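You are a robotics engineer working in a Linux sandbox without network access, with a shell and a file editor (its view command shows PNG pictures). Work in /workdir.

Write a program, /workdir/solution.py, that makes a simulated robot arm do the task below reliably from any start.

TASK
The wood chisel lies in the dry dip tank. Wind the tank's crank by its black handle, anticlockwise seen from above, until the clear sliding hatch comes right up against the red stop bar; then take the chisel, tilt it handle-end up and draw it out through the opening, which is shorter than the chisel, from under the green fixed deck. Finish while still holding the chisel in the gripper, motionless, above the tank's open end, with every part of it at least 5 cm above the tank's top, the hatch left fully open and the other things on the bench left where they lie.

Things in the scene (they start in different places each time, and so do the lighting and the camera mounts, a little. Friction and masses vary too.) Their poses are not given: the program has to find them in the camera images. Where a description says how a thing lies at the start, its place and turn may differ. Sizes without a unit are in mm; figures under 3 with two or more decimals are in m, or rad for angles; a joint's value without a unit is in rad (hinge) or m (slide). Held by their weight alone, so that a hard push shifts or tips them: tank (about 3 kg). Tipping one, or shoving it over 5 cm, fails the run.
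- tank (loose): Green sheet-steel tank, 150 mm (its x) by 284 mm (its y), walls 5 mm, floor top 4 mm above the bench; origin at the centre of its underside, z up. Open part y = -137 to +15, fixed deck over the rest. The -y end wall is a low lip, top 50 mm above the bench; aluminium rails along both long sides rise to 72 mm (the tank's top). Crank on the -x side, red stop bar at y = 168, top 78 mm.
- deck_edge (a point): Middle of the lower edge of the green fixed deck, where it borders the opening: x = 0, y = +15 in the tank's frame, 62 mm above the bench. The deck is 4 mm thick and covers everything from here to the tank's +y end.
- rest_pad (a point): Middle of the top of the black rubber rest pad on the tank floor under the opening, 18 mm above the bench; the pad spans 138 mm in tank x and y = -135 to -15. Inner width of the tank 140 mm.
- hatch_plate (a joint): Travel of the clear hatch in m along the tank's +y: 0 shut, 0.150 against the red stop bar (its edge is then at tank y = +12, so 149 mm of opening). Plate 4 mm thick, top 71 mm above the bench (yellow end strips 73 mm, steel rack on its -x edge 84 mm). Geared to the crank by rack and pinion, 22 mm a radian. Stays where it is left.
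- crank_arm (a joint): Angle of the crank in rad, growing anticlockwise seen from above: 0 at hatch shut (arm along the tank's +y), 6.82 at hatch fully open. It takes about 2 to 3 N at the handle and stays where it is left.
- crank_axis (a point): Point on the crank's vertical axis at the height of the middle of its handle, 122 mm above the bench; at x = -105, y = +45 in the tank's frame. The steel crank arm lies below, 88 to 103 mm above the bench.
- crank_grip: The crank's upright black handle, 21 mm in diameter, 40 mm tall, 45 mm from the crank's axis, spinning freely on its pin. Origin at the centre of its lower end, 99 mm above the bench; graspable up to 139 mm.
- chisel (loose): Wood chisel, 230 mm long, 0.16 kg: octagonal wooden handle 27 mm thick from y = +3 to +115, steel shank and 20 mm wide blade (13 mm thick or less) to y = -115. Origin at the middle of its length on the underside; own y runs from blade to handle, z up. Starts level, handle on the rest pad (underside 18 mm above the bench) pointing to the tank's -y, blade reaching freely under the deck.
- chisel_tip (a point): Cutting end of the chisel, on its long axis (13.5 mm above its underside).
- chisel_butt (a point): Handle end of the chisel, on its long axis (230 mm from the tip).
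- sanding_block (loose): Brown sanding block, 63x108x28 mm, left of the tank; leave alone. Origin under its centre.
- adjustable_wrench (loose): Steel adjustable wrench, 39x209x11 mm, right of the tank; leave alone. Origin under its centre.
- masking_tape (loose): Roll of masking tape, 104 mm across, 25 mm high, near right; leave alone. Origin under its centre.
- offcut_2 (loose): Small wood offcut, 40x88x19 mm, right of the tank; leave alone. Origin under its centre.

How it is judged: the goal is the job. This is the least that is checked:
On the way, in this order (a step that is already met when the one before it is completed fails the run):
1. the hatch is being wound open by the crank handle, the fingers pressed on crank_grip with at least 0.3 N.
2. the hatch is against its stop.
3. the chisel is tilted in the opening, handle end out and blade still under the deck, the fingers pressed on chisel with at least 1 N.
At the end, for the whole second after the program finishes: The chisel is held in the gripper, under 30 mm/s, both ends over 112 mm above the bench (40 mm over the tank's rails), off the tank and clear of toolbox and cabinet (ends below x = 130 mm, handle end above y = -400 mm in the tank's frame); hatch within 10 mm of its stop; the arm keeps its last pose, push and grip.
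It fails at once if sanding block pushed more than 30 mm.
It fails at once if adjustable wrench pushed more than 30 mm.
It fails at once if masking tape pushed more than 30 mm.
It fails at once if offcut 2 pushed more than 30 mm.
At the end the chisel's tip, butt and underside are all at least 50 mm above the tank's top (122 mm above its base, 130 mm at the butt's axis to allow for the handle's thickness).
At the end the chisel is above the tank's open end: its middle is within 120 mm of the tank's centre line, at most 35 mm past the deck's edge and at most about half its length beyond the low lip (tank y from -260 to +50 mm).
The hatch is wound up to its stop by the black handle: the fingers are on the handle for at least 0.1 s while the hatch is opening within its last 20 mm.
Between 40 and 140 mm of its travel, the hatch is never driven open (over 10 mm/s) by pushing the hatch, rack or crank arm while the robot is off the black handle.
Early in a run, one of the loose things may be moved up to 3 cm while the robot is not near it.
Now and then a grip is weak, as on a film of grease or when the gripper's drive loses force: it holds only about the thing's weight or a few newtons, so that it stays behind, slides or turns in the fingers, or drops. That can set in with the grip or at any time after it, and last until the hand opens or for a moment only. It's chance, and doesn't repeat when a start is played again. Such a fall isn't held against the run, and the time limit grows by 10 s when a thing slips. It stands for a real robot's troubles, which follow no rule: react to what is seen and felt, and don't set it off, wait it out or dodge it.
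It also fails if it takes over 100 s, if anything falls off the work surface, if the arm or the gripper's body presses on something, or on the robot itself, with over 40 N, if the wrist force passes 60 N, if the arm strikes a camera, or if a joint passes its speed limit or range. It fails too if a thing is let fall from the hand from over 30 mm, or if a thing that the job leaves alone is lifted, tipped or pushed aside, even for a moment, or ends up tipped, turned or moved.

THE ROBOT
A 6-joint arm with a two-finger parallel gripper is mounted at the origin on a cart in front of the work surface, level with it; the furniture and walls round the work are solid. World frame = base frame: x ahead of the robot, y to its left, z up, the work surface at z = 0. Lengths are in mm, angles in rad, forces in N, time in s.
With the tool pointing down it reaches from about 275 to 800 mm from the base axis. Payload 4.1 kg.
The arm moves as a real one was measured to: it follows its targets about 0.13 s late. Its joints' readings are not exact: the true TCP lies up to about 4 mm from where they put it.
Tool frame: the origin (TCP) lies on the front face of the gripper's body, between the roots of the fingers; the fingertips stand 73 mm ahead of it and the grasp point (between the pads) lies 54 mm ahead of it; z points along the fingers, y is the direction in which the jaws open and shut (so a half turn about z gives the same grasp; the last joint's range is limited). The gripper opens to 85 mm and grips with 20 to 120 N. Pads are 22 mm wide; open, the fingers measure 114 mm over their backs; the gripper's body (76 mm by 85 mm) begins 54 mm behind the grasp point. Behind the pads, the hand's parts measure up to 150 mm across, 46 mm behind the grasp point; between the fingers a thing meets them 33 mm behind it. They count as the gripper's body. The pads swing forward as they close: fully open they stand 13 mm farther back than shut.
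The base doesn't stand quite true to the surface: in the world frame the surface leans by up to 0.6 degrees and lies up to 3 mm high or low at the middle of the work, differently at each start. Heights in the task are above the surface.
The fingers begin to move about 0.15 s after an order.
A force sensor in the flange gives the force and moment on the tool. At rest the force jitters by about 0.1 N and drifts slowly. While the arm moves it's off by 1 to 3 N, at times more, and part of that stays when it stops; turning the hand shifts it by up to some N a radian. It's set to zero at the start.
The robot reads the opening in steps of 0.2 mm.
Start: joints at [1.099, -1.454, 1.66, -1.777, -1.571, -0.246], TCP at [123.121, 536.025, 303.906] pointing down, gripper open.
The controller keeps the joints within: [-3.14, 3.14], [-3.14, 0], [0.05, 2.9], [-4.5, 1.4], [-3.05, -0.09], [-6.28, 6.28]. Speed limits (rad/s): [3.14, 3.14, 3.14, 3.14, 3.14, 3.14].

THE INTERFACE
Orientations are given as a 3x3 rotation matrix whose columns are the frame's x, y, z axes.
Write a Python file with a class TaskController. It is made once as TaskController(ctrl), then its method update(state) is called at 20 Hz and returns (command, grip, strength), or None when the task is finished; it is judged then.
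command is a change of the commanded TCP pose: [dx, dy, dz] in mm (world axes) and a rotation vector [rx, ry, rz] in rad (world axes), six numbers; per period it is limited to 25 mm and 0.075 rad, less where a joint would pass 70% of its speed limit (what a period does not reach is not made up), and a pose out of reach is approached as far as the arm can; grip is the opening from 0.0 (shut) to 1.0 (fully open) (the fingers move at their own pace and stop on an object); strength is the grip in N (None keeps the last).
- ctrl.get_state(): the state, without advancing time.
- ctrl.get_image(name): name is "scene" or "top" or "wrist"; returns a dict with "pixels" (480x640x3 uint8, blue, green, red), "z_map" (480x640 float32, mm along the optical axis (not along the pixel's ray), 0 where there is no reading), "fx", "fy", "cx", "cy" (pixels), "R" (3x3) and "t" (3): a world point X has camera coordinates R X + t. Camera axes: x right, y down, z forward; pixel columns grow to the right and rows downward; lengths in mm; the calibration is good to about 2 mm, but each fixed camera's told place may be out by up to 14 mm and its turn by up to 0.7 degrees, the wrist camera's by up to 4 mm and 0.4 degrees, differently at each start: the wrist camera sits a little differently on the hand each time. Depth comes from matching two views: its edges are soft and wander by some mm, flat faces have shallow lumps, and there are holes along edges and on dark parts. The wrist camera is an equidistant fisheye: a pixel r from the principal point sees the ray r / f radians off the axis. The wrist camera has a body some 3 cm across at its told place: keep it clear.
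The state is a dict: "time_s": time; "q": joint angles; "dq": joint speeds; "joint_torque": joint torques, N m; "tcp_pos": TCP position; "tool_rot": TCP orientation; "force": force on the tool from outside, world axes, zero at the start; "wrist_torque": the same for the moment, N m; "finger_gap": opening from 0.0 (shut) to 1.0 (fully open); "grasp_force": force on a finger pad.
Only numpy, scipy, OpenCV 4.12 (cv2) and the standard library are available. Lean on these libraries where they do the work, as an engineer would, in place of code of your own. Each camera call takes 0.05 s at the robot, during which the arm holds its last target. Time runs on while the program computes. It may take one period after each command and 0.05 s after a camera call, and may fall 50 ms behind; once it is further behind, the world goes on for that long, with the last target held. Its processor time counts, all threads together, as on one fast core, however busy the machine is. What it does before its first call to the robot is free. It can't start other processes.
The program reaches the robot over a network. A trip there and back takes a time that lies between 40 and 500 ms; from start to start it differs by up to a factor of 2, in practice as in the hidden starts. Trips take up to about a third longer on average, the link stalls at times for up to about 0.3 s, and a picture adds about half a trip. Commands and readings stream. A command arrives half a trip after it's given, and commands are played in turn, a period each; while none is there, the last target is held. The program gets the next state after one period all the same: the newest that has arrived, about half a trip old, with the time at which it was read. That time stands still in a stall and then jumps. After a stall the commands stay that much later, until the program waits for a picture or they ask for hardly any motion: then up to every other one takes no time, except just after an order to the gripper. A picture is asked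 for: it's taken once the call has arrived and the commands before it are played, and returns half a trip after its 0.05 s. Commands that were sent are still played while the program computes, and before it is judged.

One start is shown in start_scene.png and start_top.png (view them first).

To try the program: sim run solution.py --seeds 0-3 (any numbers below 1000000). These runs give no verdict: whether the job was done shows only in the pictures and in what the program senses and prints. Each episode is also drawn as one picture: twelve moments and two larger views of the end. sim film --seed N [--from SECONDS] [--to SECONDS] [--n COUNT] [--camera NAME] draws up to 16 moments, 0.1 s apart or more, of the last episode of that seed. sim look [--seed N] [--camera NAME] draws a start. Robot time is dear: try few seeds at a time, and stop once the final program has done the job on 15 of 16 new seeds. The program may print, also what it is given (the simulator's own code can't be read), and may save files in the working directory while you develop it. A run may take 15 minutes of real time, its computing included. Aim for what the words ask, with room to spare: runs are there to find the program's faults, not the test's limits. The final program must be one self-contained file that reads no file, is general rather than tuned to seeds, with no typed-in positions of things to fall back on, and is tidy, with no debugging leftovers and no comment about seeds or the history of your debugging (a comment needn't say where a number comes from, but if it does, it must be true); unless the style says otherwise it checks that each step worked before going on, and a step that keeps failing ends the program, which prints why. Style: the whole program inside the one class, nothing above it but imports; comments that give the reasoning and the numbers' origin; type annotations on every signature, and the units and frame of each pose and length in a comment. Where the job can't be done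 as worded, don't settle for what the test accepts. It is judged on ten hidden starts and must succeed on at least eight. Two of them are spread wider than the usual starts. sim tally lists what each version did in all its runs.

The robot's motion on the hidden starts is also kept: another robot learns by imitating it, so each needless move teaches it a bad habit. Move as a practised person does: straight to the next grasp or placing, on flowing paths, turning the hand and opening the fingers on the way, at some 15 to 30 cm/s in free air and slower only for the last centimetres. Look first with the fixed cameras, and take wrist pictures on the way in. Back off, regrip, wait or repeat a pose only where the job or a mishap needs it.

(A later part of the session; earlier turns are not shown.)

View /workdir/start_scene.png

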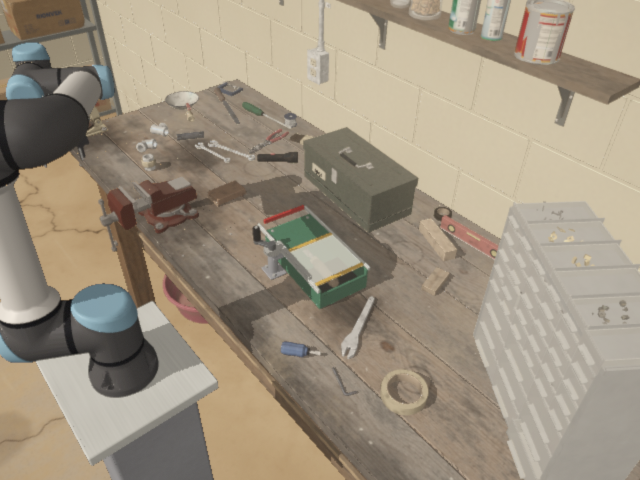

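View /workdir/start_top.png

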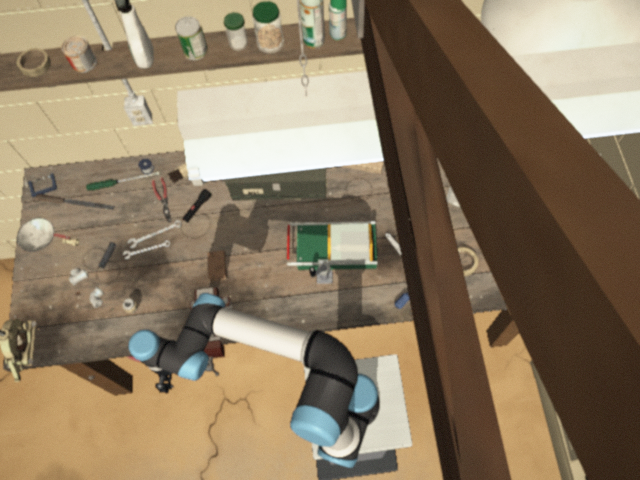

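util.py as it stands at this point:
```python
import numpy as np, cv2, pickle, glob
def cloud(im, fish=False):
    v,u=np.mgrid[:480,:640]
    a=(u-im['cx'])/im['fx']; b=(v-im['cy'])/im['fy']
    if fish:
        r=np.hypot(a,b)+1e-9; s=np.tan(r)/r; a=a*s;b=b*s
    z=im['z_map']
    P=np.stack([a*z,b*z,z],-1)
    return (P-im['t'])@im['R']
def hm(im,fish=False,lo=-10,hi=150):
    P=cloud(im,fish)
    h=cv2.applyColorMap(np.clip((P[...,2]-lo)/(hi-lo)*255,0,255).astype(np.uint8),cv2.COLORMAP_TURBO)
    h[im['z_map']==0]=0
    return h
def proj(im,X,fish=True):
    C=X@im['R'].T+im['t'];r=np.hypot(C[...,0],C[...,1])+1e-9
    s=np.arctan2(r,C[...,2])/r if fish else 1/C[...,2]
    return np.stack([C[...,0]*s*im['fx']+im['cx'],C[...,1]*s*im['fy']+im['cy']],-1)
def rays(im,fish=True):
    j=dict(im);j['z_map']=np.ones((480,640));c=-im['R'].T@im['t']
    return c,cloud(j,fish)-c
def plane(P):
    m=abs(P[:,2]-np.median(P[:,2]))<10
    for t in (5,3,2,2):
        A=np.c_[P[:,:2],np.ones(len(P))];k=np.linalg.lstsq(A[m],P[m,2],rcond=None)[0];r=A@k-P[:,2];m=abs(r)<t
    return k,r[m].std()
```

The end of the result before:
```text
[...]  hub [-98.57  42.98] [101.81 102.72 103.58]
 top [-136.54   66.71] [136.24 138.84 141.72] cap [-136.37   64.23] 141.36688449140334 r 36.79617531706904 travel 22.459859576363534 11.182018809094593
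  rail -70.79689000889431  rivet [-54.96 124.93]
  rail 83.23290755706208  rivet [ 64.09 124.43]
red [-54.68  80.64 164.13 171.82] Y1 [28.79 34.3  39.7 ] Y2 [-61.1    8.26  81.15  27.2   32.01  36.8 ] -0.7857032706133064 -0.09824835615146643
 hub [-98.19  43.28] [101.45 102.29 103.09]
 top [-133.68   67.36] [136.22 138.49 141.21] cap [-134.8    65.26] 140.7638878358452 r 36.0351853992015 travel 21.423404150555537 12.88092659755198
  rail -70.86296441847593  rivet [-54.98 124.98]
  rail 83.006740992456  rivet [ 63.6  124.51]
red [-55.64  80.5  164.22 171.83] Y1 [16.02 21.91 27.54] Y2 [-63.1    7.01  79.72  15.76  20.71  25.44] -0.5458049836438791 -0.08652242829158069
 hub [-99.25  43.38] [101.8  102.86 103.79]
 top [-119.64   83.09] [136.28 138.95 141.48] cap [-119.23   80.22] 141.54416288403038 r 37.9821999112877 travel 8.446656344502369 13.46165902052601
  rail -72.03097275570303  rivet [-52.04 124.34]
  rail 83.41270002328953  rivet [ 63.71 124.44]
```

```bash
cd /workdir; cat >> v5.py <<'E'
    A=(at(142,w2)-o)@E;reg=np.linalg.norm(A-c1,axis=-1)<8;cap2=reg&(v2>(np.percentile(v2[reg],10)+np.percentile(v2[reg],90))/2)&(s2<60)
    ca,Da=rays(im);cb,Db=rays(w2);da=Da[cap].mean(0);db=Db[cap2].mean(0);t=np.linalg.lstsq(np.c_[da,-db],cb-ca,rcond=None)[0];X=ca+t[0]*da
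    print('  TRI',(X[:2]-o)@E,X[2]-X[:2]@k[:2]-k[2],X-cb-t[1]*db)
    y3=(h2>17)&(h2<36)&(s2>150)&(v2>60);y3[:300]=0;y3[:,:290]=0;y3[:,390:]=0
    print('  trailing',np.percentile(((at(73,w2)[y3]-o)@E)[:,1],[1,50,99]))
    row=[]
    for I,z in ((im,103),(w2,103),(w2,84)):
        xx,yy=np.meshgrid(np.arange(-140,-60,.2),np.arange(85,5,-.2));W=o+xx[...,None]*ex+yy[...,None]*ey
        uv=proj(I,np.dstack([W,W@k[:2]+k[2]+z])).astype(np.float32)
        O=cv2.remap(I['pixels'],uv,None,cv2.INTER_LINEAR)
        for r in (50,120): cv2.circle(O,(int((-99.1+140)*5),int((85-43)*5)),r,(255,0,255))
        row.append(O)
    out.append(np.vstack(row))
cv2.imwrite('a.png',np.hstack(out))
E
python3 v5.py | grep -E "TRI|trail|^red"
```

View /workdir/a.png

```text
red [-55.51  81.19 163.9  172.09] Y1 [15.16 21.22 27.04] Y2 [-62.73   7.12  80.89  16.02  21.05  26.07] -0.3854190302037528 0.14003519500900058
  TRI [-119.19   80.41] 141.9744254415827 [-0.43 -0.71  0.29]
  trailing [-129.43 -124.16 -119.32]
red [-55.17  81.44 164.02 171.89] Y1 [28.02 33.64 38.46] Y2 [-61.49   8.11  81.21  27.93  32.81  37.53] -0.8513088388756704 -0.061531682604609145
  TRI [-136.37   64.24] 140.99793116828326 [-0.25 -0.35  0.2 ]
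  trailing [-117.55 -112.13 -106.92]
red [-54.68  80.64 164.13 171.82] Y1 [28.79 34.3  39.7 ] Y2 [-61.1    8.26  81.15  27.2   32.01  36.8 ] -0.7857032706133064 -0.09824835615146643
  TRI [-134.89   64.61] 139.95055823467575 [-0.28 -0.17  0.16]
  trailing [-116.99 -111.86 -106.84]
red [-55.64  80.5  164.22 171.83] Y1 [16.02 21.91 27.54] Y2 [-63.1    7.01  79.72  15.76  20.71  25.44] -0.5458049836438791 -0.08652242829158069
  TRI [-119.25   80.49] 141.53072571706082 [-0.45 -0.38  0.19]
  trailing [-129.49 -124.19 -119.03]
```

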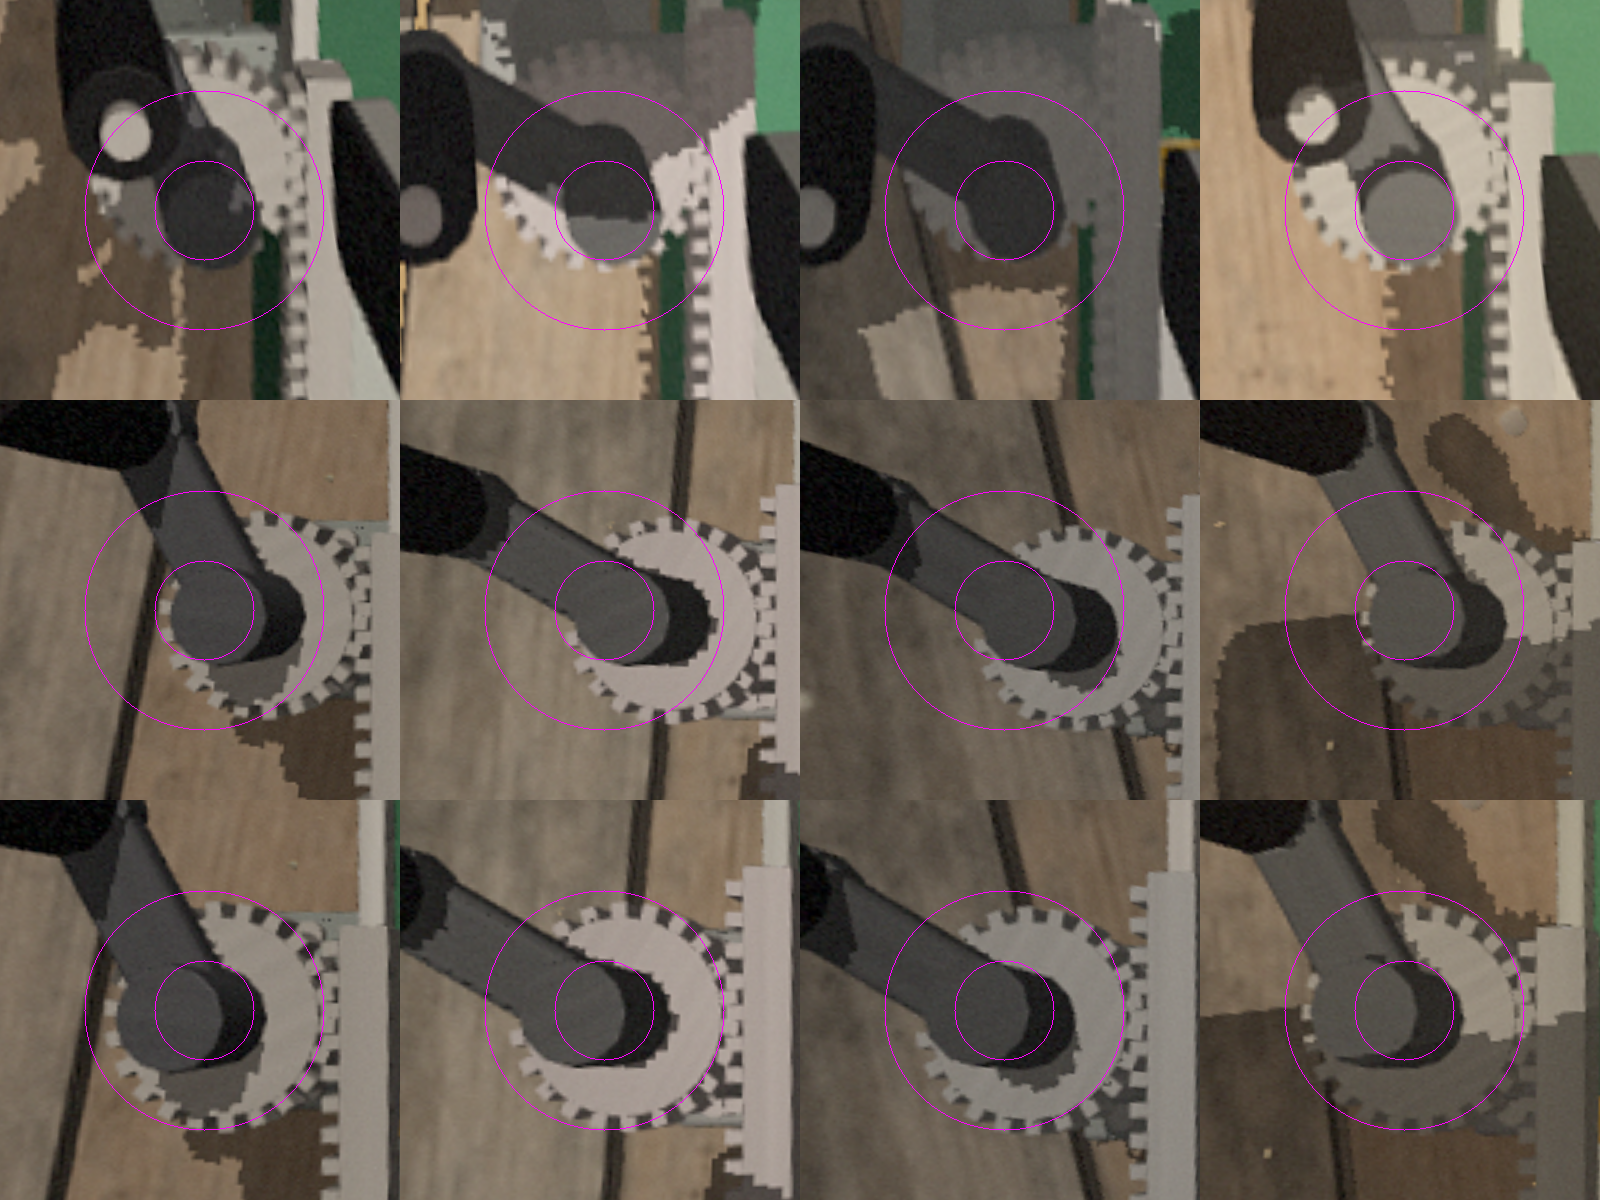

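```bash
cd /workdir; cat > solution.py <<'E'
from __future__ import annotations

from collections.abc import Callable, Generator
from typing import Any, NamedTuple

import cv2
import numpy as np
from scipy.interpolate import BPoly, PchipInterpolator
from scipy.optimize import least_squares
from scipy.spatial.transform import Rotation, Slerp


class TaskController:
    Command = tuple[np.ndarray, float, float]

    PERIOD = 0.05
    STROKE = 85.0
    FINGER_LENGTH = 73.0
    OPEN_GAP = 51.0
    HAND_DOWN = np.array([[0.0, 1.0, 0.0], [1.0, 0.0, 0.0], [0.0, 0.0, -1.0]])
    CRANK_AXIS = np.array([-105.0, 45.0])
    CRANK_RADIUS = 45.0
    GEAR = 22.0
    FULL_TRAVEL = 150.0

    class Failure(Exception):
        pass

    class Pose(NamedTuple):
        rot: np.ndarray
        pos: np.ndarray

        def outward(self, points: Any) -> np.ndarray:
            return np.asarray(points) @ self.rot.T + self.pos

        def inward(self, points: Any) -> np.ndarray:
            return (np.asarray(points) - self.pos) @ self.rot

        def inverse(self) -> TaskController.Pose:
            return type(self)(self.rot.T, -self.pos @ self.rot)

        def __matmul__(self, child: TaskController.Pose) -> TaskController.Pose:
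            return type(self)(self.rot @ child.rot, self.outward(child.pos))

    class View(NamedTuple):
        hsv: np.ndarray
        depth: np.ndarray
        rays: np.ndarray
        camera: TaskController.Pose

        def points(self, frame: TaskController.Pose) -> np.ndarray:
            return (frame.inverse() @ self.camera).outward(self.rays * self.depth[..., None])

        def on_plane(self, frame: TaskController.Pose, height: float, mask: np.ndarray) -> np.ndarray:
            camera = frame.inverse() @ self.camera
            rays = self.rays[mask] @ camera.rot.T
            return camera.pos[:2] + rays[:, :2] * (height - camera.pos[2]) / rays[:, 2:]

    WORLD = Pose(np.eye(3), np.zeros(3))

    def __init__(self, ctrl: Any) -> None:
        self.ctrl = ctrl
        self.state = ctrl.get_state()
        self.target = self._hand()
        self.gap = self.STROKE
        self.strength = 30.0
        self.camera_shift = None
        self.script = self._job()

    def update(self, state):
        self.state = state
        try:
            return next(self.script, None)
        except self.Failure as reason:
            print(f"Stopped: {reason}")
            return None

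    def _hand(self):
        return self.Pose(np.array(self.state["tool_rot"]), np.array(self.state["tcp_pos"]))

    def _step(self, pose):
        turn = Rotation.from_matrix(pose.rot @ self.target.rot.T).as_rotvec()
        change = np.r_[pose.pos - self.target.pos, turn]
        self.target = pose
        return change, self.gap / self.STROKE, self.strength

    def _hold(self, seconds):
        for _ in range(round(seconds / self.PERIOD)):
            yield self._step(self.target)

    def _follow(self, positions, rotations, speeds, abort=None):
        turns = (rotations[1:] * rotations[:-1].inv()).magnitude()
        steps = np.maximum(np.linalg.norm(np.diff(positions, axis=0), axis=1), 200.0 * turns) + 1e-6
        along = np.r_[0.0, np.cumsum(steps)]
        limit = np.broadcast_to(speeds, along.shape).astype(float)
        limit[[0, -1]] = 0.0
        speed = np.sqrt(np.min(limit**2 + 2 * 500.0 * np.abs(along[:, None] - along), axis=1))
        times = np.r_[0.0, np.cumsum(2 * steps / (speed[1:] + speed[:-1]))]
        ticks = np.linspace(0.0, times[-1], int(times[-1] / self.PERIOD) + 2)[1:]
        for rot, pos in zip(Slerp(times, rotations)(ticks).as_matrix(), PchipInterpolator(times, positions)(ticks)):
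            if abort is not None and abort():
                return False
            yield self._step(self.Pose(rot, pos))
        return True

    def _glide(self, goal, speed, guides=(), abort=None):
        share = np.linspace(0.0, 1.0, 200)
        curve = BPoly(np.array([self.target.pos, *guides, goal.pos])[:, None], [0.0, 1.0])
        turn = Slerp([0.0, 1.0], Rotation.from_matrix([self.target.rot, goal.rot]))
        return (yield from self._follow(curve(share), turn(share), speed, abort))

    def _grip(self, strength):
        self.gap, self.strength = 0.0, strength
        last = self.state
        for _ in range(60):
            yield self._step(self.target)
            now = self.state
            if now["time_s"] > last["time_s"]:
                still = abs(now["finger_gap"] - last["finger_gap"]) * self.STROKE < 0.5
                if still and (now["grasp_force"] > 1.0 or now["finger_gap"] * self.STROKE < self.OPEN_GAP - 10):
                    return
                last = now

    def _look(self, name):
        image = self.ctrl.get_image(name)
        self.state = self.ctrl.get_state()
        depth = np.where(image["z_map"] > 0, image["z_map"], np.nan)
        rows, cols = np.indices(depth.shape, dtype=np.float32)
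        x, y = (cols - image["cx"]) / image["fx"], (rows - image["cy"]) / image["fy"]
        if name == "wrist":
            off_axis = np.hypot(x, y) + 1e-6
            stretch = np.tan(off_axis) / off_axis
            x, y = x * stretch, y * stretch
        view = self.View(cv2.cvtColor(image["pixels"], cv2.COLOR_BGR2HSV), depth, np.dstack([x, y, np.ones_like(x)]),
                         self.Pose(np.array(image["R"]), np.array(image["t"])).inverse())
        if name != "wrist":
            return view
        hand = self._hand()
        if self.camera_shift is None:
            x, y, z = view.points(hand).T
            pads = y[(abs(x) < 25) & (abs(y) < 60) & (z > 48) & (z < 80)]
            self.camera_shift = -(np.percentile(pads[pads < 0], 90) + np.percentile(pads[pads > 0], 10)) / 2
        return view._replace(camera=self.Pose(view.camera.rot, view.camera.pos + self.camera_shift * hand.rot[:, 1]))

    def _find_bench(self, view):
        points = view.points(self.WORLD)[::4, ::4].reshape(-1, 3)
        points = points[(abs(points[:, 2]) < 40) & (np.hypot(points[:, 0], points[:, 1]) < 900)]
        terms = np.c_[points[:, :2], np.ones(len(points))]
        fit = np.array([0.0, 0.0, np.median(points[:, 2])])
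        for tolerance in (12, 6, 3, 2):
            near = abs(terms @ fit - points[:, 2]) < tolerance
            fit = np.linalg.lstsq(terms[near], points[near, 2], rcond=None)[0]
        return self.Pose(Rotation.from_rotvec([fit[1], -fit[0], 0.0]).as_matrix(), np.array([0.0, 0.0, fit[2]]))

    @staticmethod
    def _long_axis(points):
        return np.linalg.eigh(np.cov(points.T))[1][:, -1]

    @staticmethod
    def _blobs(mask, least):
        count, labels, stats, _ = cv2.connectedComponentsWithStats(mask.astype(np.uint8))
        areas = stats[1:, cv2.CC_STAT_AREA]
        return [labels == 1 + i for i in np.argsort(-areas) if areas[i] >= least]

    def _find_tank(self, view):
        bench = self._find_bench(view)
        height = view.points(bench)[..., 2]
        hue, sat, val = cv2.split(view.hsv)
        red = ((hue < 7) | (hue > 172)) & (sat > 120) & (val > 40)
        yellow = (hue > 17) & (hue < 36) & (sat > 130) & (val > 70) & (height > 50) & (height < 95)
        strips = view.on_plane(bench, 73.0, yellow)
        for blob in self._blobs(red, 15):
            if np.mean((height[blob] > 25) & (height[blob] < 100)) < 0.2:
                continue
            bar = view.on_plane(bench, 75.0, blob)
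            middle, (c, s) = bar.mean(axis=0), self._long_axis(bar)
            axes = np.array([[c, -s], [s, c]])
            length, width = np.sqrt(12) * np.std(bar @ axes, axis=0)
            x, y = ((strips - middle) @ axes).T
            beside = y[(abs(x) < 60) & (abs(y) < 320)]
            if not (80 < length < 165 and width < 22 and len(beside) > 40):
                continue
            if np.median(beside) > 0:
                axes, beside = -axes, -beside
            near_end = np.percentile((bar - middle) @ axes[:, 0], 0.3)
            rot = np.eye(3)
            rot[:2, :2] = axes
            leading = beside[(beside > -170) & (beside < 0)]
            if len(leading) < 20:
                continue
            leading = leading[leading > np.percentile(leading, 90) - 20]
            self.tank = bench @ self.Pose(rot, np.r_[middle + axes @ [near_end + 62.5, -171.5], 0.0])
            self.travel = np.median(leading) + 171.5 - 13.5
            return True
        return False

    def _handle_at(self, angle):
        return self.CRANK_AXIS + self.CRANK_RADIUS * np.array([-np.sin(angle), np.cos(angle)])

    def _find_handle(self, view):
        points = view.points(self.tank)
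        expected = self._handle_at(self.travel / self.GEAR)
        near = np.linalg.norm(points[..., :2] - expected, axis=-1) < 25
        top = near & (abs(points[..., 2] - 140) < 6)
        if top.sum() < 150:
            return None
        around = cv2.dilate(top.astype(np.uint8), np.ones((15, 15), np.uint8)) > 0
        spots, val = view.on_plane(self.tank, 142.0, around), view.hsv[around, 2]
        inside = np.linalg.norm(spots - np.median(points[top, :2], axis=0), axis=1) < 8
        cap = inside & (val > np.percentile(val[inside], [10, 90]).mean())
        return spots[cap].mean(axis=0)

    def _over_tank(self, spot, tip_height):
        return self.tank @ self.Pose(self.HAND_DOWN, np.r_[spot, tip_height + self.FINGER_LENGTH])

    def _job(self):
        if not any(self._find_tank(self._look(name)) for name in ("scene", "top")):
            raise self.Failure("no tank")
        print('coarse', self.tank.pos, self.tank.rot[:, 0], self.travel)
        self.gap = self.OPEN_GAP
        goal = self._over_tank(self._handle_at(self.travel / self.GEAR), 205)
        yield from self._glide(goal, 300)
        yield from self._hold(0.15)
        view = self._look("wrist")
        print(self._find_tank(view))
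        handle = self._find_handle(view)
        print('fine', self.tank.pos, self.tank.rot[:, 0], self.travel, handle - self._handle_at(self.travel / self.GEAR), self.camera_shift)
        arm = handle - self.CRANK_AXIS
        angle = np.arctan2(-arm[0], arm[1])
        yield from self._glide(self._over_tank(handle, 111), 200)
        yield from self._grip(30)
        bias = self.state['force'] * 0
        offset = handle - self._handle_at(angle)
        print('offset', offset)
        rate = 0
        end = 150 / 22
        while angle < end + 0.07:
            rate = min(2.4, rate + 4 * self.PERIOD, np.sqrt(0.1**2 + 2 * 3 * max(end - 0.04 - angle, 0)))
            angle += rate * self.PERIOD
            yield self._step(self._over_tank(self._handle_at(angle) + offset, 111))
        yield from self._hold(0.3)
        self.offset = offset
        self.tank0 = self.tank
        self.gap = self.OPEN_GAP
        yield from self._hold(0.2)
        print(self._find_tank(self._look("wrist")))
        print('after', self.tank.pos, self.tank.rot[:, 0], self.travel)
        goal = self._over_tank([0, -50], 140)
        yield from self._glide(goal, 250, [self.target.pos + [0, 0, 70], self.target.pos + [0, 0, 70]])
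        yield from self._hold(0.15)
        self._look("wrist")
E
cat > devtail.py <<'E'

import pickle, time as _t
np.set_printoptions(precision=3, suppress=True, linewidth=150)
Base = TaskController
class TaskController(Base):
    def __init__(s, ctrl):
        s.log=[]; s.ims=[]
        class C:
            def get_state(_): return ctrl.get_state()
            def get_image(_, n):
                im=ctrl.get_image(n); s.ims.append((n,im,ctrl.get_state(),tuple(getattr(s,'tank',None) or ()))); return im
        super().__init__(C())
    def update(s, st):
        r=super().update(st)
        s.log.append((st,tuple(s.target),s.gap,tuple(getattr(s,'tank',None) or ())))
        if r is None:
            f='/workdir/d/r_%d.pkl'%(int(_t.time()*1000)%10**8)
            print('log',f,'t',st['time_s'])
            pickle.dump(dict(log=s.log,ims=s.ims,shift=s.camera_shift),open(f,'wb'))
        return r
E
cat > go.sh <<'E'
cat solution.py devtail.py $2 > dev.py; sim run dev.py --seeds $1 | tee last.txt
awk '/^seed .*:/{s=$2;sub(":","",s)} $1=="log"{system("mv "$2" d/s"s".pkl")}' last.txt
E
sh go.sh 0-3; python3 -c "import matplotlib; print('mpl')"
```

```text
seed 0: ran (13.49 s, 0.07 s of it while the program computed)
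  peaks (forces smoothed over 0.04 s; joint_speed as a share of its limit): {'wrist_N': 7.03, 'joint_speed': 0.24}
  printed:
    coarse [526.003  53.234  17.358] [ 0.971 -0.239 -0.01 ] 25.291482744037637
    True
    fine [525.972  59.361   7.553] [ 0.971 -0.24  -0.003] 24.057672917210226 [2.612 3.345] -0.04223600811814343
    offset [ 0.494 -0.318]
    True
    after [524.348  60.523   6.966] [ 0.975 -0.221 -0.003] 149.10022904341722
    log /workdir/d/r_88652672.pkl t 11.6083
seed 1: ran (13.85 s, 0.07 s of it while the program computed)
  peaks (forces smoothed over 0.04 s; joint_speed as a share of its limit): {'wrist_N': 7.0, 'joint_speed': 0.23}
  printed:
    coarse [576.469 129.725   4.852] [ 0.996 -0.092 -0.006] 14.052978564293198
    True
    fine [573.335 132.156   2.484] [ 0.994 -0.114 -0.006] 11.774196140952597 [-0.944  0.593] 3.7769209808581152
    offset [-0.517  0.85 ]
    True
    after [549.039 188.921   2.332] [ 0.934 -0.357 -0.004] 74.7488077814353
    log /workdir/d/r_88653148.pkl t 11.8
seed 2: ran (13.22 s, 0.07 s of it while the program computed)
  peaks (forces smoothed over 0.04 s; joint_speed as a share of its limit): {'wrist_N': 12.43, 'joint_speed': 0.31}
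  printed:
    coarse [583.787  86.66    3.074] [0.979 0.203 0.006] 12.901838721805632
    True
    fine [592.852  70.101   1.231] [0.982 0.189 0.009] 11.013541649483557 [ 0.629 -0.174] 0.3564450621059798
    offset [ 0.213 -0.399]
    True
    after [589.381  69.972   1.266] [0.978 0.206 0.01 ] 148.11929317245722
    log /workdir/d/r_88652511.pkl t 11.45
seed 3: ran (13.02 s, 0.07 s of it while the program computed)
  peaks (forces smoothed over 0.04 s; joint_speed as a share of its limit): {'wrist_N': 8.16, 'joint_speed': 0.3}
  printed:
    coarse [554.295 102.741  -9.202] [0.994 0.109 0.014] 24.355579771425596
    True
    fine [552.469 100.404   1.102] [0.997 0.079 0.01 ] 23.76954436180108 [1.621 2.227] 0.780311385286792
    offset [ 0.253 -0.156]
    True
    after [550.194 100.843   0.98 ] [0.996 0.093 0.011] 149.11608373841744
    log /workdir/d/r_88652090.pkl t 11.2083
seed 0 drawn, picture: /workdir/pics/film_14_0.png
seed 1 drawn, picture: /workdir/pics/film_14_1.png
seed 2 drawn, picture: /workdir/pics/film_14_2.png
seed 3 drawn, picture: /workdir/pics/film_14_3.png
4 run
Traceback (most recent call last):
  File "<string>", line 1, in <module>
    import matplotlib; print('mpl')
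    ^^^^^^^^^^^^^^^^^
ModuleNotFoundError: No module named 'matplotlib'
```

```bash
cd /workdir; cat > ims.py <<'E'
from util import *
import sys
rows=[]
for s in sys.argv[1:]:
    d=pickle.load(open(f'd/s{s}.pkl','rb'))
    rows+=[cv2.putText(i[1]['pixels'].copy(),f"{s} t={i[2]['time_s']:.1f}",(5,20),0,.7,(255,0,255),2) for i in d['ims'] if i[0]=='wrist']
n=4 if len(rows)%3 or len(rows)>12 else 3
while len(rows)%n: rows.append(rows[0]*0)
I=np.vstack([np.hstack(rows[i:i+n]) for i in range(0,len(rows),n)])
cv2.imwrite('a.png',cv2.resize(I,None,fx=1800/I.shape[1],fy=1800/I.shape[1],interpolation=cv2.INTER_AREA))
E
python3 ims.py 0 1 2 3
cat > cr.py <<'E'
from util import *
import sys
np.set_printoptions(precision=1,suppress=True,linewidth=150)
for s in sys.argv[2:]:
    d=pickle.load(open(f'd/s{s}.pkl','rb'));print('seed',s)
    for st,tg,gap,tank in [l for l in d['log'] if l[2]==0 and abs(l[1][1][2]-187)<12 and l[1][0][2,2]<-.99][::int(sys.argv[1])]:
        R,o=tank;p=(st['tcp_pos']-o)@R-[-105,45,0];c=(tg[1]-o)@R-[-105,45,0];f=st['force']@R
        a=np.arctan2(-p[0],p[1]);u=np.array([-np.sin(a),np.cos(a),0]);t=np.array([-np.cos(a),-np.sin(a),0])
        print('%.2f cmd %.2f a %.2f r %.1f Fr %.1f Ft %.1f'%(st['time_s'],np.arctan2(-c[0],c[1]),a,np.hypot(*p[:2]),f@u,f@t),f,'gap %.1f %.1f'%(st['finger_gap']*85,st['grasp_force']))
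E
python3 cr.py 2 0 2
```

View /workdir/a.png

```text
seed 0
4.16 cmd 1.00 a 1.11 r 41.5 Fr -0.7 Ft 0.8 [ 0.3 -1.  -0.3] gap 51.0 0.0
4.27 cmd 1.00 a 1.06 r 42.7 Fr -0.2 Ft 0.1 [ 0.1 -0.2 -0.4] gap 51.0 0.0
4.36 cmd 1.00 a 1.03 r 43.5 Fr 0.2 Ft -0.1 [-0.1  0.1 -0.9] gap 51.0 0.0
4.47 cmd 1.00 a 1.01 r 44.2 Fr 0.3 Ft -0.3 [-0.1  0.4 -0.6] gap 51.0 0.0
4.56 cmd 1.00 a 1.00 r 44.4 Fr 0.2 Ft -0.5 [ 0.1  0.5 -0.4] gap 51.0 0.0
4.67 cmd 1.00 a 1.00 r 44.4 Fr 0.1 Ft 0.3 [-0.2 -0.2 -0.3] gap 42.8 0.0
4.77 cmd 1.00 a 1.00 r 44.4 Fr 0.3 Ft 0.2 [-0.3 -0.  -0.1] gap 27.9 0.0
4.86 cmd 1.00 a 1.00 r 44.4 Fr 1.0 Ft 1.2 [-1.5 -0.5  2.7] gap 19.4 30.8
4.96 cmd 1.03 a 1.00 r 44.4 Fr 0.9 Ft 0.8 [-1.2 -0.2  2.6] gap 19.4 30.8
5.06 cmd 1.10 a 1.00 r 44.4 Fr 0.9 Ft 0.8 [-1.2 -0.2  2.5] gap 19.4 30.8
5.17 cmd 1.21 a 1.00 r 44.4 Fr 0.7 Ft 1.2 [-1.2 -0.7  2.7] gap 19.4 30.8
5.25 cmd 1.36 a 1.00 r 44.4 Fr 0.7 Ft 1.1 [-1.2 -0.5  2.5] gap 19.4 30.8
5.36 cmd 1.56 a 1.01 r 44.3 Fr 0.1 Ft -1.8 [0.9 1.6 1.1] gap 19.4 30.6
5.46 cmd 1.79 a 1.06 r 44.3 Fr -0.8 Ft -1.6 [1.5 1.  0.3] gap 19.4 30.6
5.56 cmd 2.03 a 1.14 r 44.2 Fr -1.5 Ft -2.4 [ 2.3  1.6 -1.1] gap 19.4 30.4
5.66 cmd 2.27 a 1.27 r 44.1 Fr -2.9 Ft -2.7 [ 3.6  1.7 -2.7] gap 19.4 30.2
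5.76 cmd 2.51 a 1.44 r 44.0 Fr -2.5 Ft -2.5 [ 2.8  2.2 -3.5] gap 19.4 30.2
5.84 cmd 2.75 a 1.61 r 43.9 Fr -2.8 Ft -2.3 [ 2.8  2.4 -3.5] gap 19.4 30.2
5.96 cmd 2.99 a 1.87 r 43.9 Fr -2.1 Ft -2.5 [ 1.2  3.  -3.1] gap 19.4 30.2
6.06 cmd -3.05 a 2.11 r 43.9 Fr -2.6 Ft -2.5 [ 0.9  3.4 -2.4] gap 19.4 30.3
6.14 cmd -2.82 a 2.31 r 44.0 Fr -2.3 Ft -2.6 [-0.   3.4 -1.9] gap 19.4 30.3
6.25 cmd -2.58 a 2.57 r 44.1 Fr -1.7 Ft -2.7 [-1.4  2.9 -1.6] gap 19.4 30.4
6.37 cmd -2.34 a 2.85 r 44.3 Fr -0.7 Ft -2.3 [-2.1  1.3 -0.7] gap 19.4 30.5
6.44 cmd -2.10 a 3.03 r 44.4 Fr -0.4 Ft -2.6 [-2.6  0.7 -0.4] gap 19.4 30.6
6.55 cmd -1.87 a -2.99 r 44.6 Fr 1.0 Ft -3.0 [-2.8 -1.4  0.5] gap 19.4 30.6
6.67 cmd -1.63 a -2.71 r 44.9 Fr 1.1 Ft -1.9 [-1.3 -1.8  1.1] gap 19.4 30.7
6.76 cmd -1.39 a -2.50 r 45.0 Fr 1.7 Ft -2.7 [-1.1 -3.   1.6] gap 19.4 30.7
6.87 cmd -1.15 a -2.24 r 45.2 Fr 2.7 Ft -2.3 [ 0.7 -3.4  1.8] gap 19.4 30.7
6.95 cmd -0.92 a -2.04 r 45.3 Fr 4.0 Ft -2.7 [ 2.3 -4.2  1.3] gap 19.4 30.7
7.07 cmd -0.68 a -1.77 r 45.4 Fr 6.4 Ft -2.4 [ 5.8 -3.7 -0.3] gap 19.4 30.5
7.15 cmd -0.44 a -1.57 r 45.4 Fr 6.3 Ft -2.3 [ 6.3 -2.3  0.6] gap 19.4 30.5
7.26 cmd -0.21 a -1.32 r 45.2 Fr 5.6 Ft -2.0 [ 5.9 -0.5  0.6] gap 19.4 30.6
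7.37 cmd -0.01 a -1.06 r 45.1 Fr 5.7 Ft -2.0 [6.  1.  1.7] gap 19.4 30.7
7.47 cmd 0.15 a -0.82 r 44.9 Fr 5.2 Ft -2.1 [5.2 2.  1.7] gap 19.4 30.7
7.57 cmd 0.29 a -0.58 r 44.7 Fr 4.7 Ft -2.3 [4.5 2.7 1. ] gap 19.4 30.7
7.65 cmd 0.39 a -0.38 r 44.6 Fr 3.8 Ft -2.2 [3.4 2.7 1.3] gap 19.4 30.7
7.76 cmd 0.46 a -0.15 r 44.5 Fr 4.3 Ft -1.9 [2.5 4.  1.4] gap 19.4 30.7
7.87 cmd 0.49 a 0.05 r 44.5 Fr 4.1 Ft -2.1 [1.9 4.2 1.3] gap 19.4 30.6
7.97 cmd 0.50 a 0.20 r 44.6 Fr 3.8 Ft -1.7 [0.9 4.1 1.2] gap 19.4 30.7
8.05 cmd 0.51 a 0.31 r 44.6 Fr 4.6 Ft -2.1 [0.6 5.  0.8] gap 19.4 30.7
8.16 cmd 0.52 a 0.41 r 44.7 Fr 3.8 Ft -1.6 [-0.   4.1  1.2] gap 19.4 30.7
8.27 cmd 0.53 a 0.47 r 44.7 Fr 3.8 Ft -1.5 [-0.4  4.1  2.3] gap 19.4 30.8
8.37 cmd 0.54 a 0.49 r 44.7 Fr 3.3 Ft -1.5 [-0.2  3.7  2.3] gap 19.4 30.8
8.45 cmd 0.55 a 0.50 r 44.7 Fr 3.9 Ft -1.7 [-0.4  4.2  2.9] gap 19.4 30.8
8.57 cmd 0.56 a 0.51 r 44.7 Fr 3.9 Ft -1.9 [-0.3  4.4  2.6] gap 19.4 30.8
8.65 cmd 0.57 a 0.52 r 44.7 Fr 3.6 Ft -1.7 [-0.3  4.   2.4] gap 19.4 30.8
8.77 cmd 0.58 a 0.53 r 44.7 Fr 4.0 Ft -1.9 [-0.3  4.4  2.4] gap 19.4 30.8
8.86 cmd 0.59 a 0.54 r 44.8 Fr 4.1 Ft -1.8 [-0.6  4.4  2.4] gap 19.4 30.8
8.97 cmd 0.60 a 0.55 r 44.8 Fr 4.0 Ft -1.4 [-0.9  4.1  2.8] gap 19.4 30.8
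9.07 cmd 0.60 a 0.56 r 44.8 Fr 3.9 Ft -1.3 [-1.   4.   2.5] gap 19.4 30.8
9.14 cmd 0.60 a 0.57 r 44.8 Fr 4.3 Ft -2.5 [-0.3  5.   2.4] gap 19.4 30.8
9.26 cmd 0.60 a 0.58 r 44.6 Fr 2.1 Ft -3.1 [1.5 3.4 1.3] gap 19.4 30.6
seed 2
4.03 cmd 0.49 a 0.51 r 48.5 Fr -0.7 Ft -0.9 [ 1.2 -0.2 -0.7] gap 51.0 0.0
4.13 cmd 0.49 a 0.50 r 46.6 Fr 0.1 Ft 0.0 [-0.1  0.1 -0.6] gap 51.0 0.0
4.23 cmd 0.49 a 0.50 r 45.4 Fr 0.4 Ft -0.2 [ 0.   0.4 -0. ] gap 51.0 0.0
4.33 cmd 0.49 a 0.49 r 44.8 Fr -0.3 Ft -0.7 [ 0.8  0.1 -0.5] gap 51.0 0.0
4.43 cmd 0.49 a 0.49 r 44.6 Fr 0.0 Ft -0.8 [0.7 0.4 0.3] gap 47.5 0.0
4.53 cmd 0.49 a 0.49 r 44.6 Fr 0.3 Ft -0.8 [0.6 0.7 0.6] gap 32.8 0.0
4.63 cmd 0.49 a 0.49 r 44.6 Fr 3.0 Ft -0.7 [-0.8  3.   6.9] gap 19.4 30.8
4.72 cmd 0.52 a 0.49 r 44.6 Fr 1.9 Ft 0.1 [-0.9  1.6  4. ] gap 19.4 30.6
4.83 cmd 0.59 a 0.49 r 44.6 Fr 1.9 Ft -0.1 [-0.8  1.7  4. ] gap 19.4 30.6
4.92 cmd 0.70 a 0.49 r 44.6 Fr 1.9 Ft -0.0 [-0.9  1.7  3.9] gap 19.4 30.6
5.03 cmd 0.85 a 0.50 r 44.6 Fr 2.2 Ft -2.2 [0.9 3.  1.8] gap 19.4 30.5
5.13 cmd 1.05 a 0.53 r 44.6 Fr 2.1 Ft -2.0 [0.7 2.9 2.4] gap 19.4 30.5
5.23 cmd 1.28 a 0.61 r 44.6 Fr 3.3 Ft -2.5 [0.2 4.1 2.2] gap 19.4 30.5
5.33 cmd 1.52 a 0.72 r 44.6 Fr 4.6 Ft -2.6 [-1.1  5.2  3. ] gap 19.4 30.6
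5.43 cmd 1.76 a 0.88 r 44.6 Fr 6.9 Ft -3.1 [-3.4  6.8  5.2] gap 19.4 30.8
5.53 cmd 2.00 a 1.07 r 44.6 Fr 10.2 Ft -3.0 [-7.5  7.5  8. ] gap 19.4 31.1
5.63 cmd 2.24 a 1.30 r 44.4 Fr 8.8 Ft -2.9 [-7.7  5.2  7.4] gap 19.4 31.0
5.72 cmd 2.48 a 1.52 r 44.3 Fr 8.5 Ft -2.7 [-8.4  3.1  9. ] gap 19.4 31.2
5.83 cmd 2.72 a 1.78 r 44.4 Fr 7.9 Ft -2.9 [-8.3  1.2  7.3] gap 19.4 31.1
5.93 cmd 2.96 a 2.02 r 44.5 Fr 7.9 Ft -2.3 [-8.1 -1.4  4.4] gap 19.4 30.8
6.03 cmd -3.09 a 2.24 r 44.7 Fr 6.1 Ft -2.5 [-6.3 -1.8  3.4] gap 19.4 30.6
6.13 cmd -2.85 a 2.50 r 44.8 Fr 5.8 Ft -2.4 [-5.4 -3.2  1.1] gap 19.4 30.4
6.22 cmd -2.61 a 2.70 r 44.9 Fr 5.2 Ft -2.0 [-4.  -3.8 -0.1] gap 19.4 30.2
6.33 cmd -2.38 a 2.97 r 45.0 Fr 4.1 Ft -2.0 [-2.7 -3.7 -1.6] gap 19.4 30.1
6.42 cmd -2.14 a -3.12 r 45.2 Fr 5.0 Ft -2.4 [-2.3 -5.  -2.5] gap 19.4 30.0
6.53 cmd -1.90 a -2.85 r 45.2 Fr 5.2 Ft -1.2 [ 0.3 -5.3 -2.7] gap 19.4 29.9
6.63 cmd -1.66 a -2.62 r 45.2 Fr 4.6 Ft -2.8 [-0.1 -5.3 -3.5] gap 19.4 29.9
6.73 cmd -1.42 a -2.38 r 45.1 Fr 5.5 Ft -1.7 [ 2.6 -5.2 -4.4] gap 19.4 29.9
6.83 cmd -1.18 a -2.14 r 45.0 Fr 5.8 Ft -2.1 [ 3.7 -4.9 -4.3] gap 19.4 29.8
6.93 cmd -0.94 a -1.90 r 44.9 Fr 6.0 Ft -2.1 [ 5.  -4.  -3.9] gap 19.4 29.9
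7.03 cmd -0.70 a -1.66 r 44.9 Fr 6.1 Ft -1.8 [ 5.9 -2.4 -4.3] gap 19.4 29.9
7.13 cmd -0.46 a -1.42 r 44.7 Fr 6.6 Ft -2.5 [ 6.9 -1.5 -3.6] gap 19.4 30.0
7.22 cmd -0.23 a -1.20 r 44.6 Fr 5.4 Ft -2.4 [ 5.9 -0.3 -4. ] gap 19.4 30.0
7.33 cmd -0.03 a -0.94 r 44.5 Fr 5.1 Ft -2.0 [ 5.3  1.4 -3.8] gap 19.4 30.0
7.43 cmd 0.14 a -0.70 r 44.4 Fr 4.3 Ft -2.7 [ 4.8  1.5 -2.1] gap 19.4 30.1
7.53 cmd 0.28 a -0.46 r 44.3 Fr 4.0 Ft -2.9 [ 4.4  2.3 -1.7] gap 19.4 30.1
7.63 cmd 0.39 a -0.23 r 44.3 Fr 4.1 Ft -2.4 [ 3.3  3.4 -1.7] gap 19.4 30.2
7.72 cmd 0.46 a -0.05 r 44.4 Fr 4.0 Ft -2.3 [ 2.5  3.8 -1.3] gap 19.4 30.3
7.83 cmd 0.50 a 0.13 r 44.5 Fr 3.6 Ft -2.2 [1.7 3.9 0.2] gap 19.4 30.3
7.92 cmd 0.51 a 0.26 r 44.7 Fr 4.6 Ft -2.1 [0.9 5.  1. ] gap 19.4 30.4
8.03 cmd 0.52 a 0.38 r 44.8 Fr 5.1 Ft -2.5 [0.5 5.7 1.8] gap 19.4 30.5
8.13 cmd 0.53 a 0.45 r 44.8 Fr 5.3 Ft -2.2 [-0.3  5.7  2.4] gap 19.4 30.6
8.23 cmd 0.54 a 0.48 r 44.9 Fr 5.8 Ft -2.3 [-0.7  6.2  3.5] gap 19.4 30.7
8.33 cmd 0.55 a 0.50 r 44.9 Fr 5.9 Ft -2.3 [-0.8  6.2  3.4] gap 19.4 30.7
8.43 cmd 0.56 a 0.51 r 45.0 Fr 6.0 Ft -2.6 [-0.7  6.5  3.9] gap 19.4 30.7
8.53 cmd 0.57 a 0.52 r 45.0 Fr 6.1 Ft -2.8 [-0.6  6.7  3.9] gap 19.4 30.8
8.63 cmd 0.58 a 0.53 r 45.0 Fr 6.4 Ft -2.3 [-1.3  6.7  4.3] gap 19.4 30.8
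8.72 cmd 0.59 a 0.54 r 45.0 Fr 5.8 Ft -2.6 [-0.8  6.3  3.8] gap 19.4 30.8
8.83 cmd 0.60 a 0.55 r 44.9 Fr 5.3 Ft -2.4 [-0.8  5.8  4.3] gap 19.4 30.8
8.93 cmd 0.61 a 0.56 r 44.9 Fr 5.4 Ft -3.0 [-0.4  6.2  3.9] gap 19.4 30.8
9.03 cmd 0.61 a 0.57 r 44.9 Fr 6.0 Ft -2.5 [-1.2  6.4  3.8] gap 19.4 30.8
9.13 cmd 0.61 a 0.58 r 44.9 Fr 5.8 Ft -2.5 [-1.1  6.2  4. ] gap 19.4 30.8
9.23 cmd 0.61 a 0.59 r 44.9 Fr 5.8 Ft -2.4 [-1.2  6.2  4.2] gap 19.4 30.8
```

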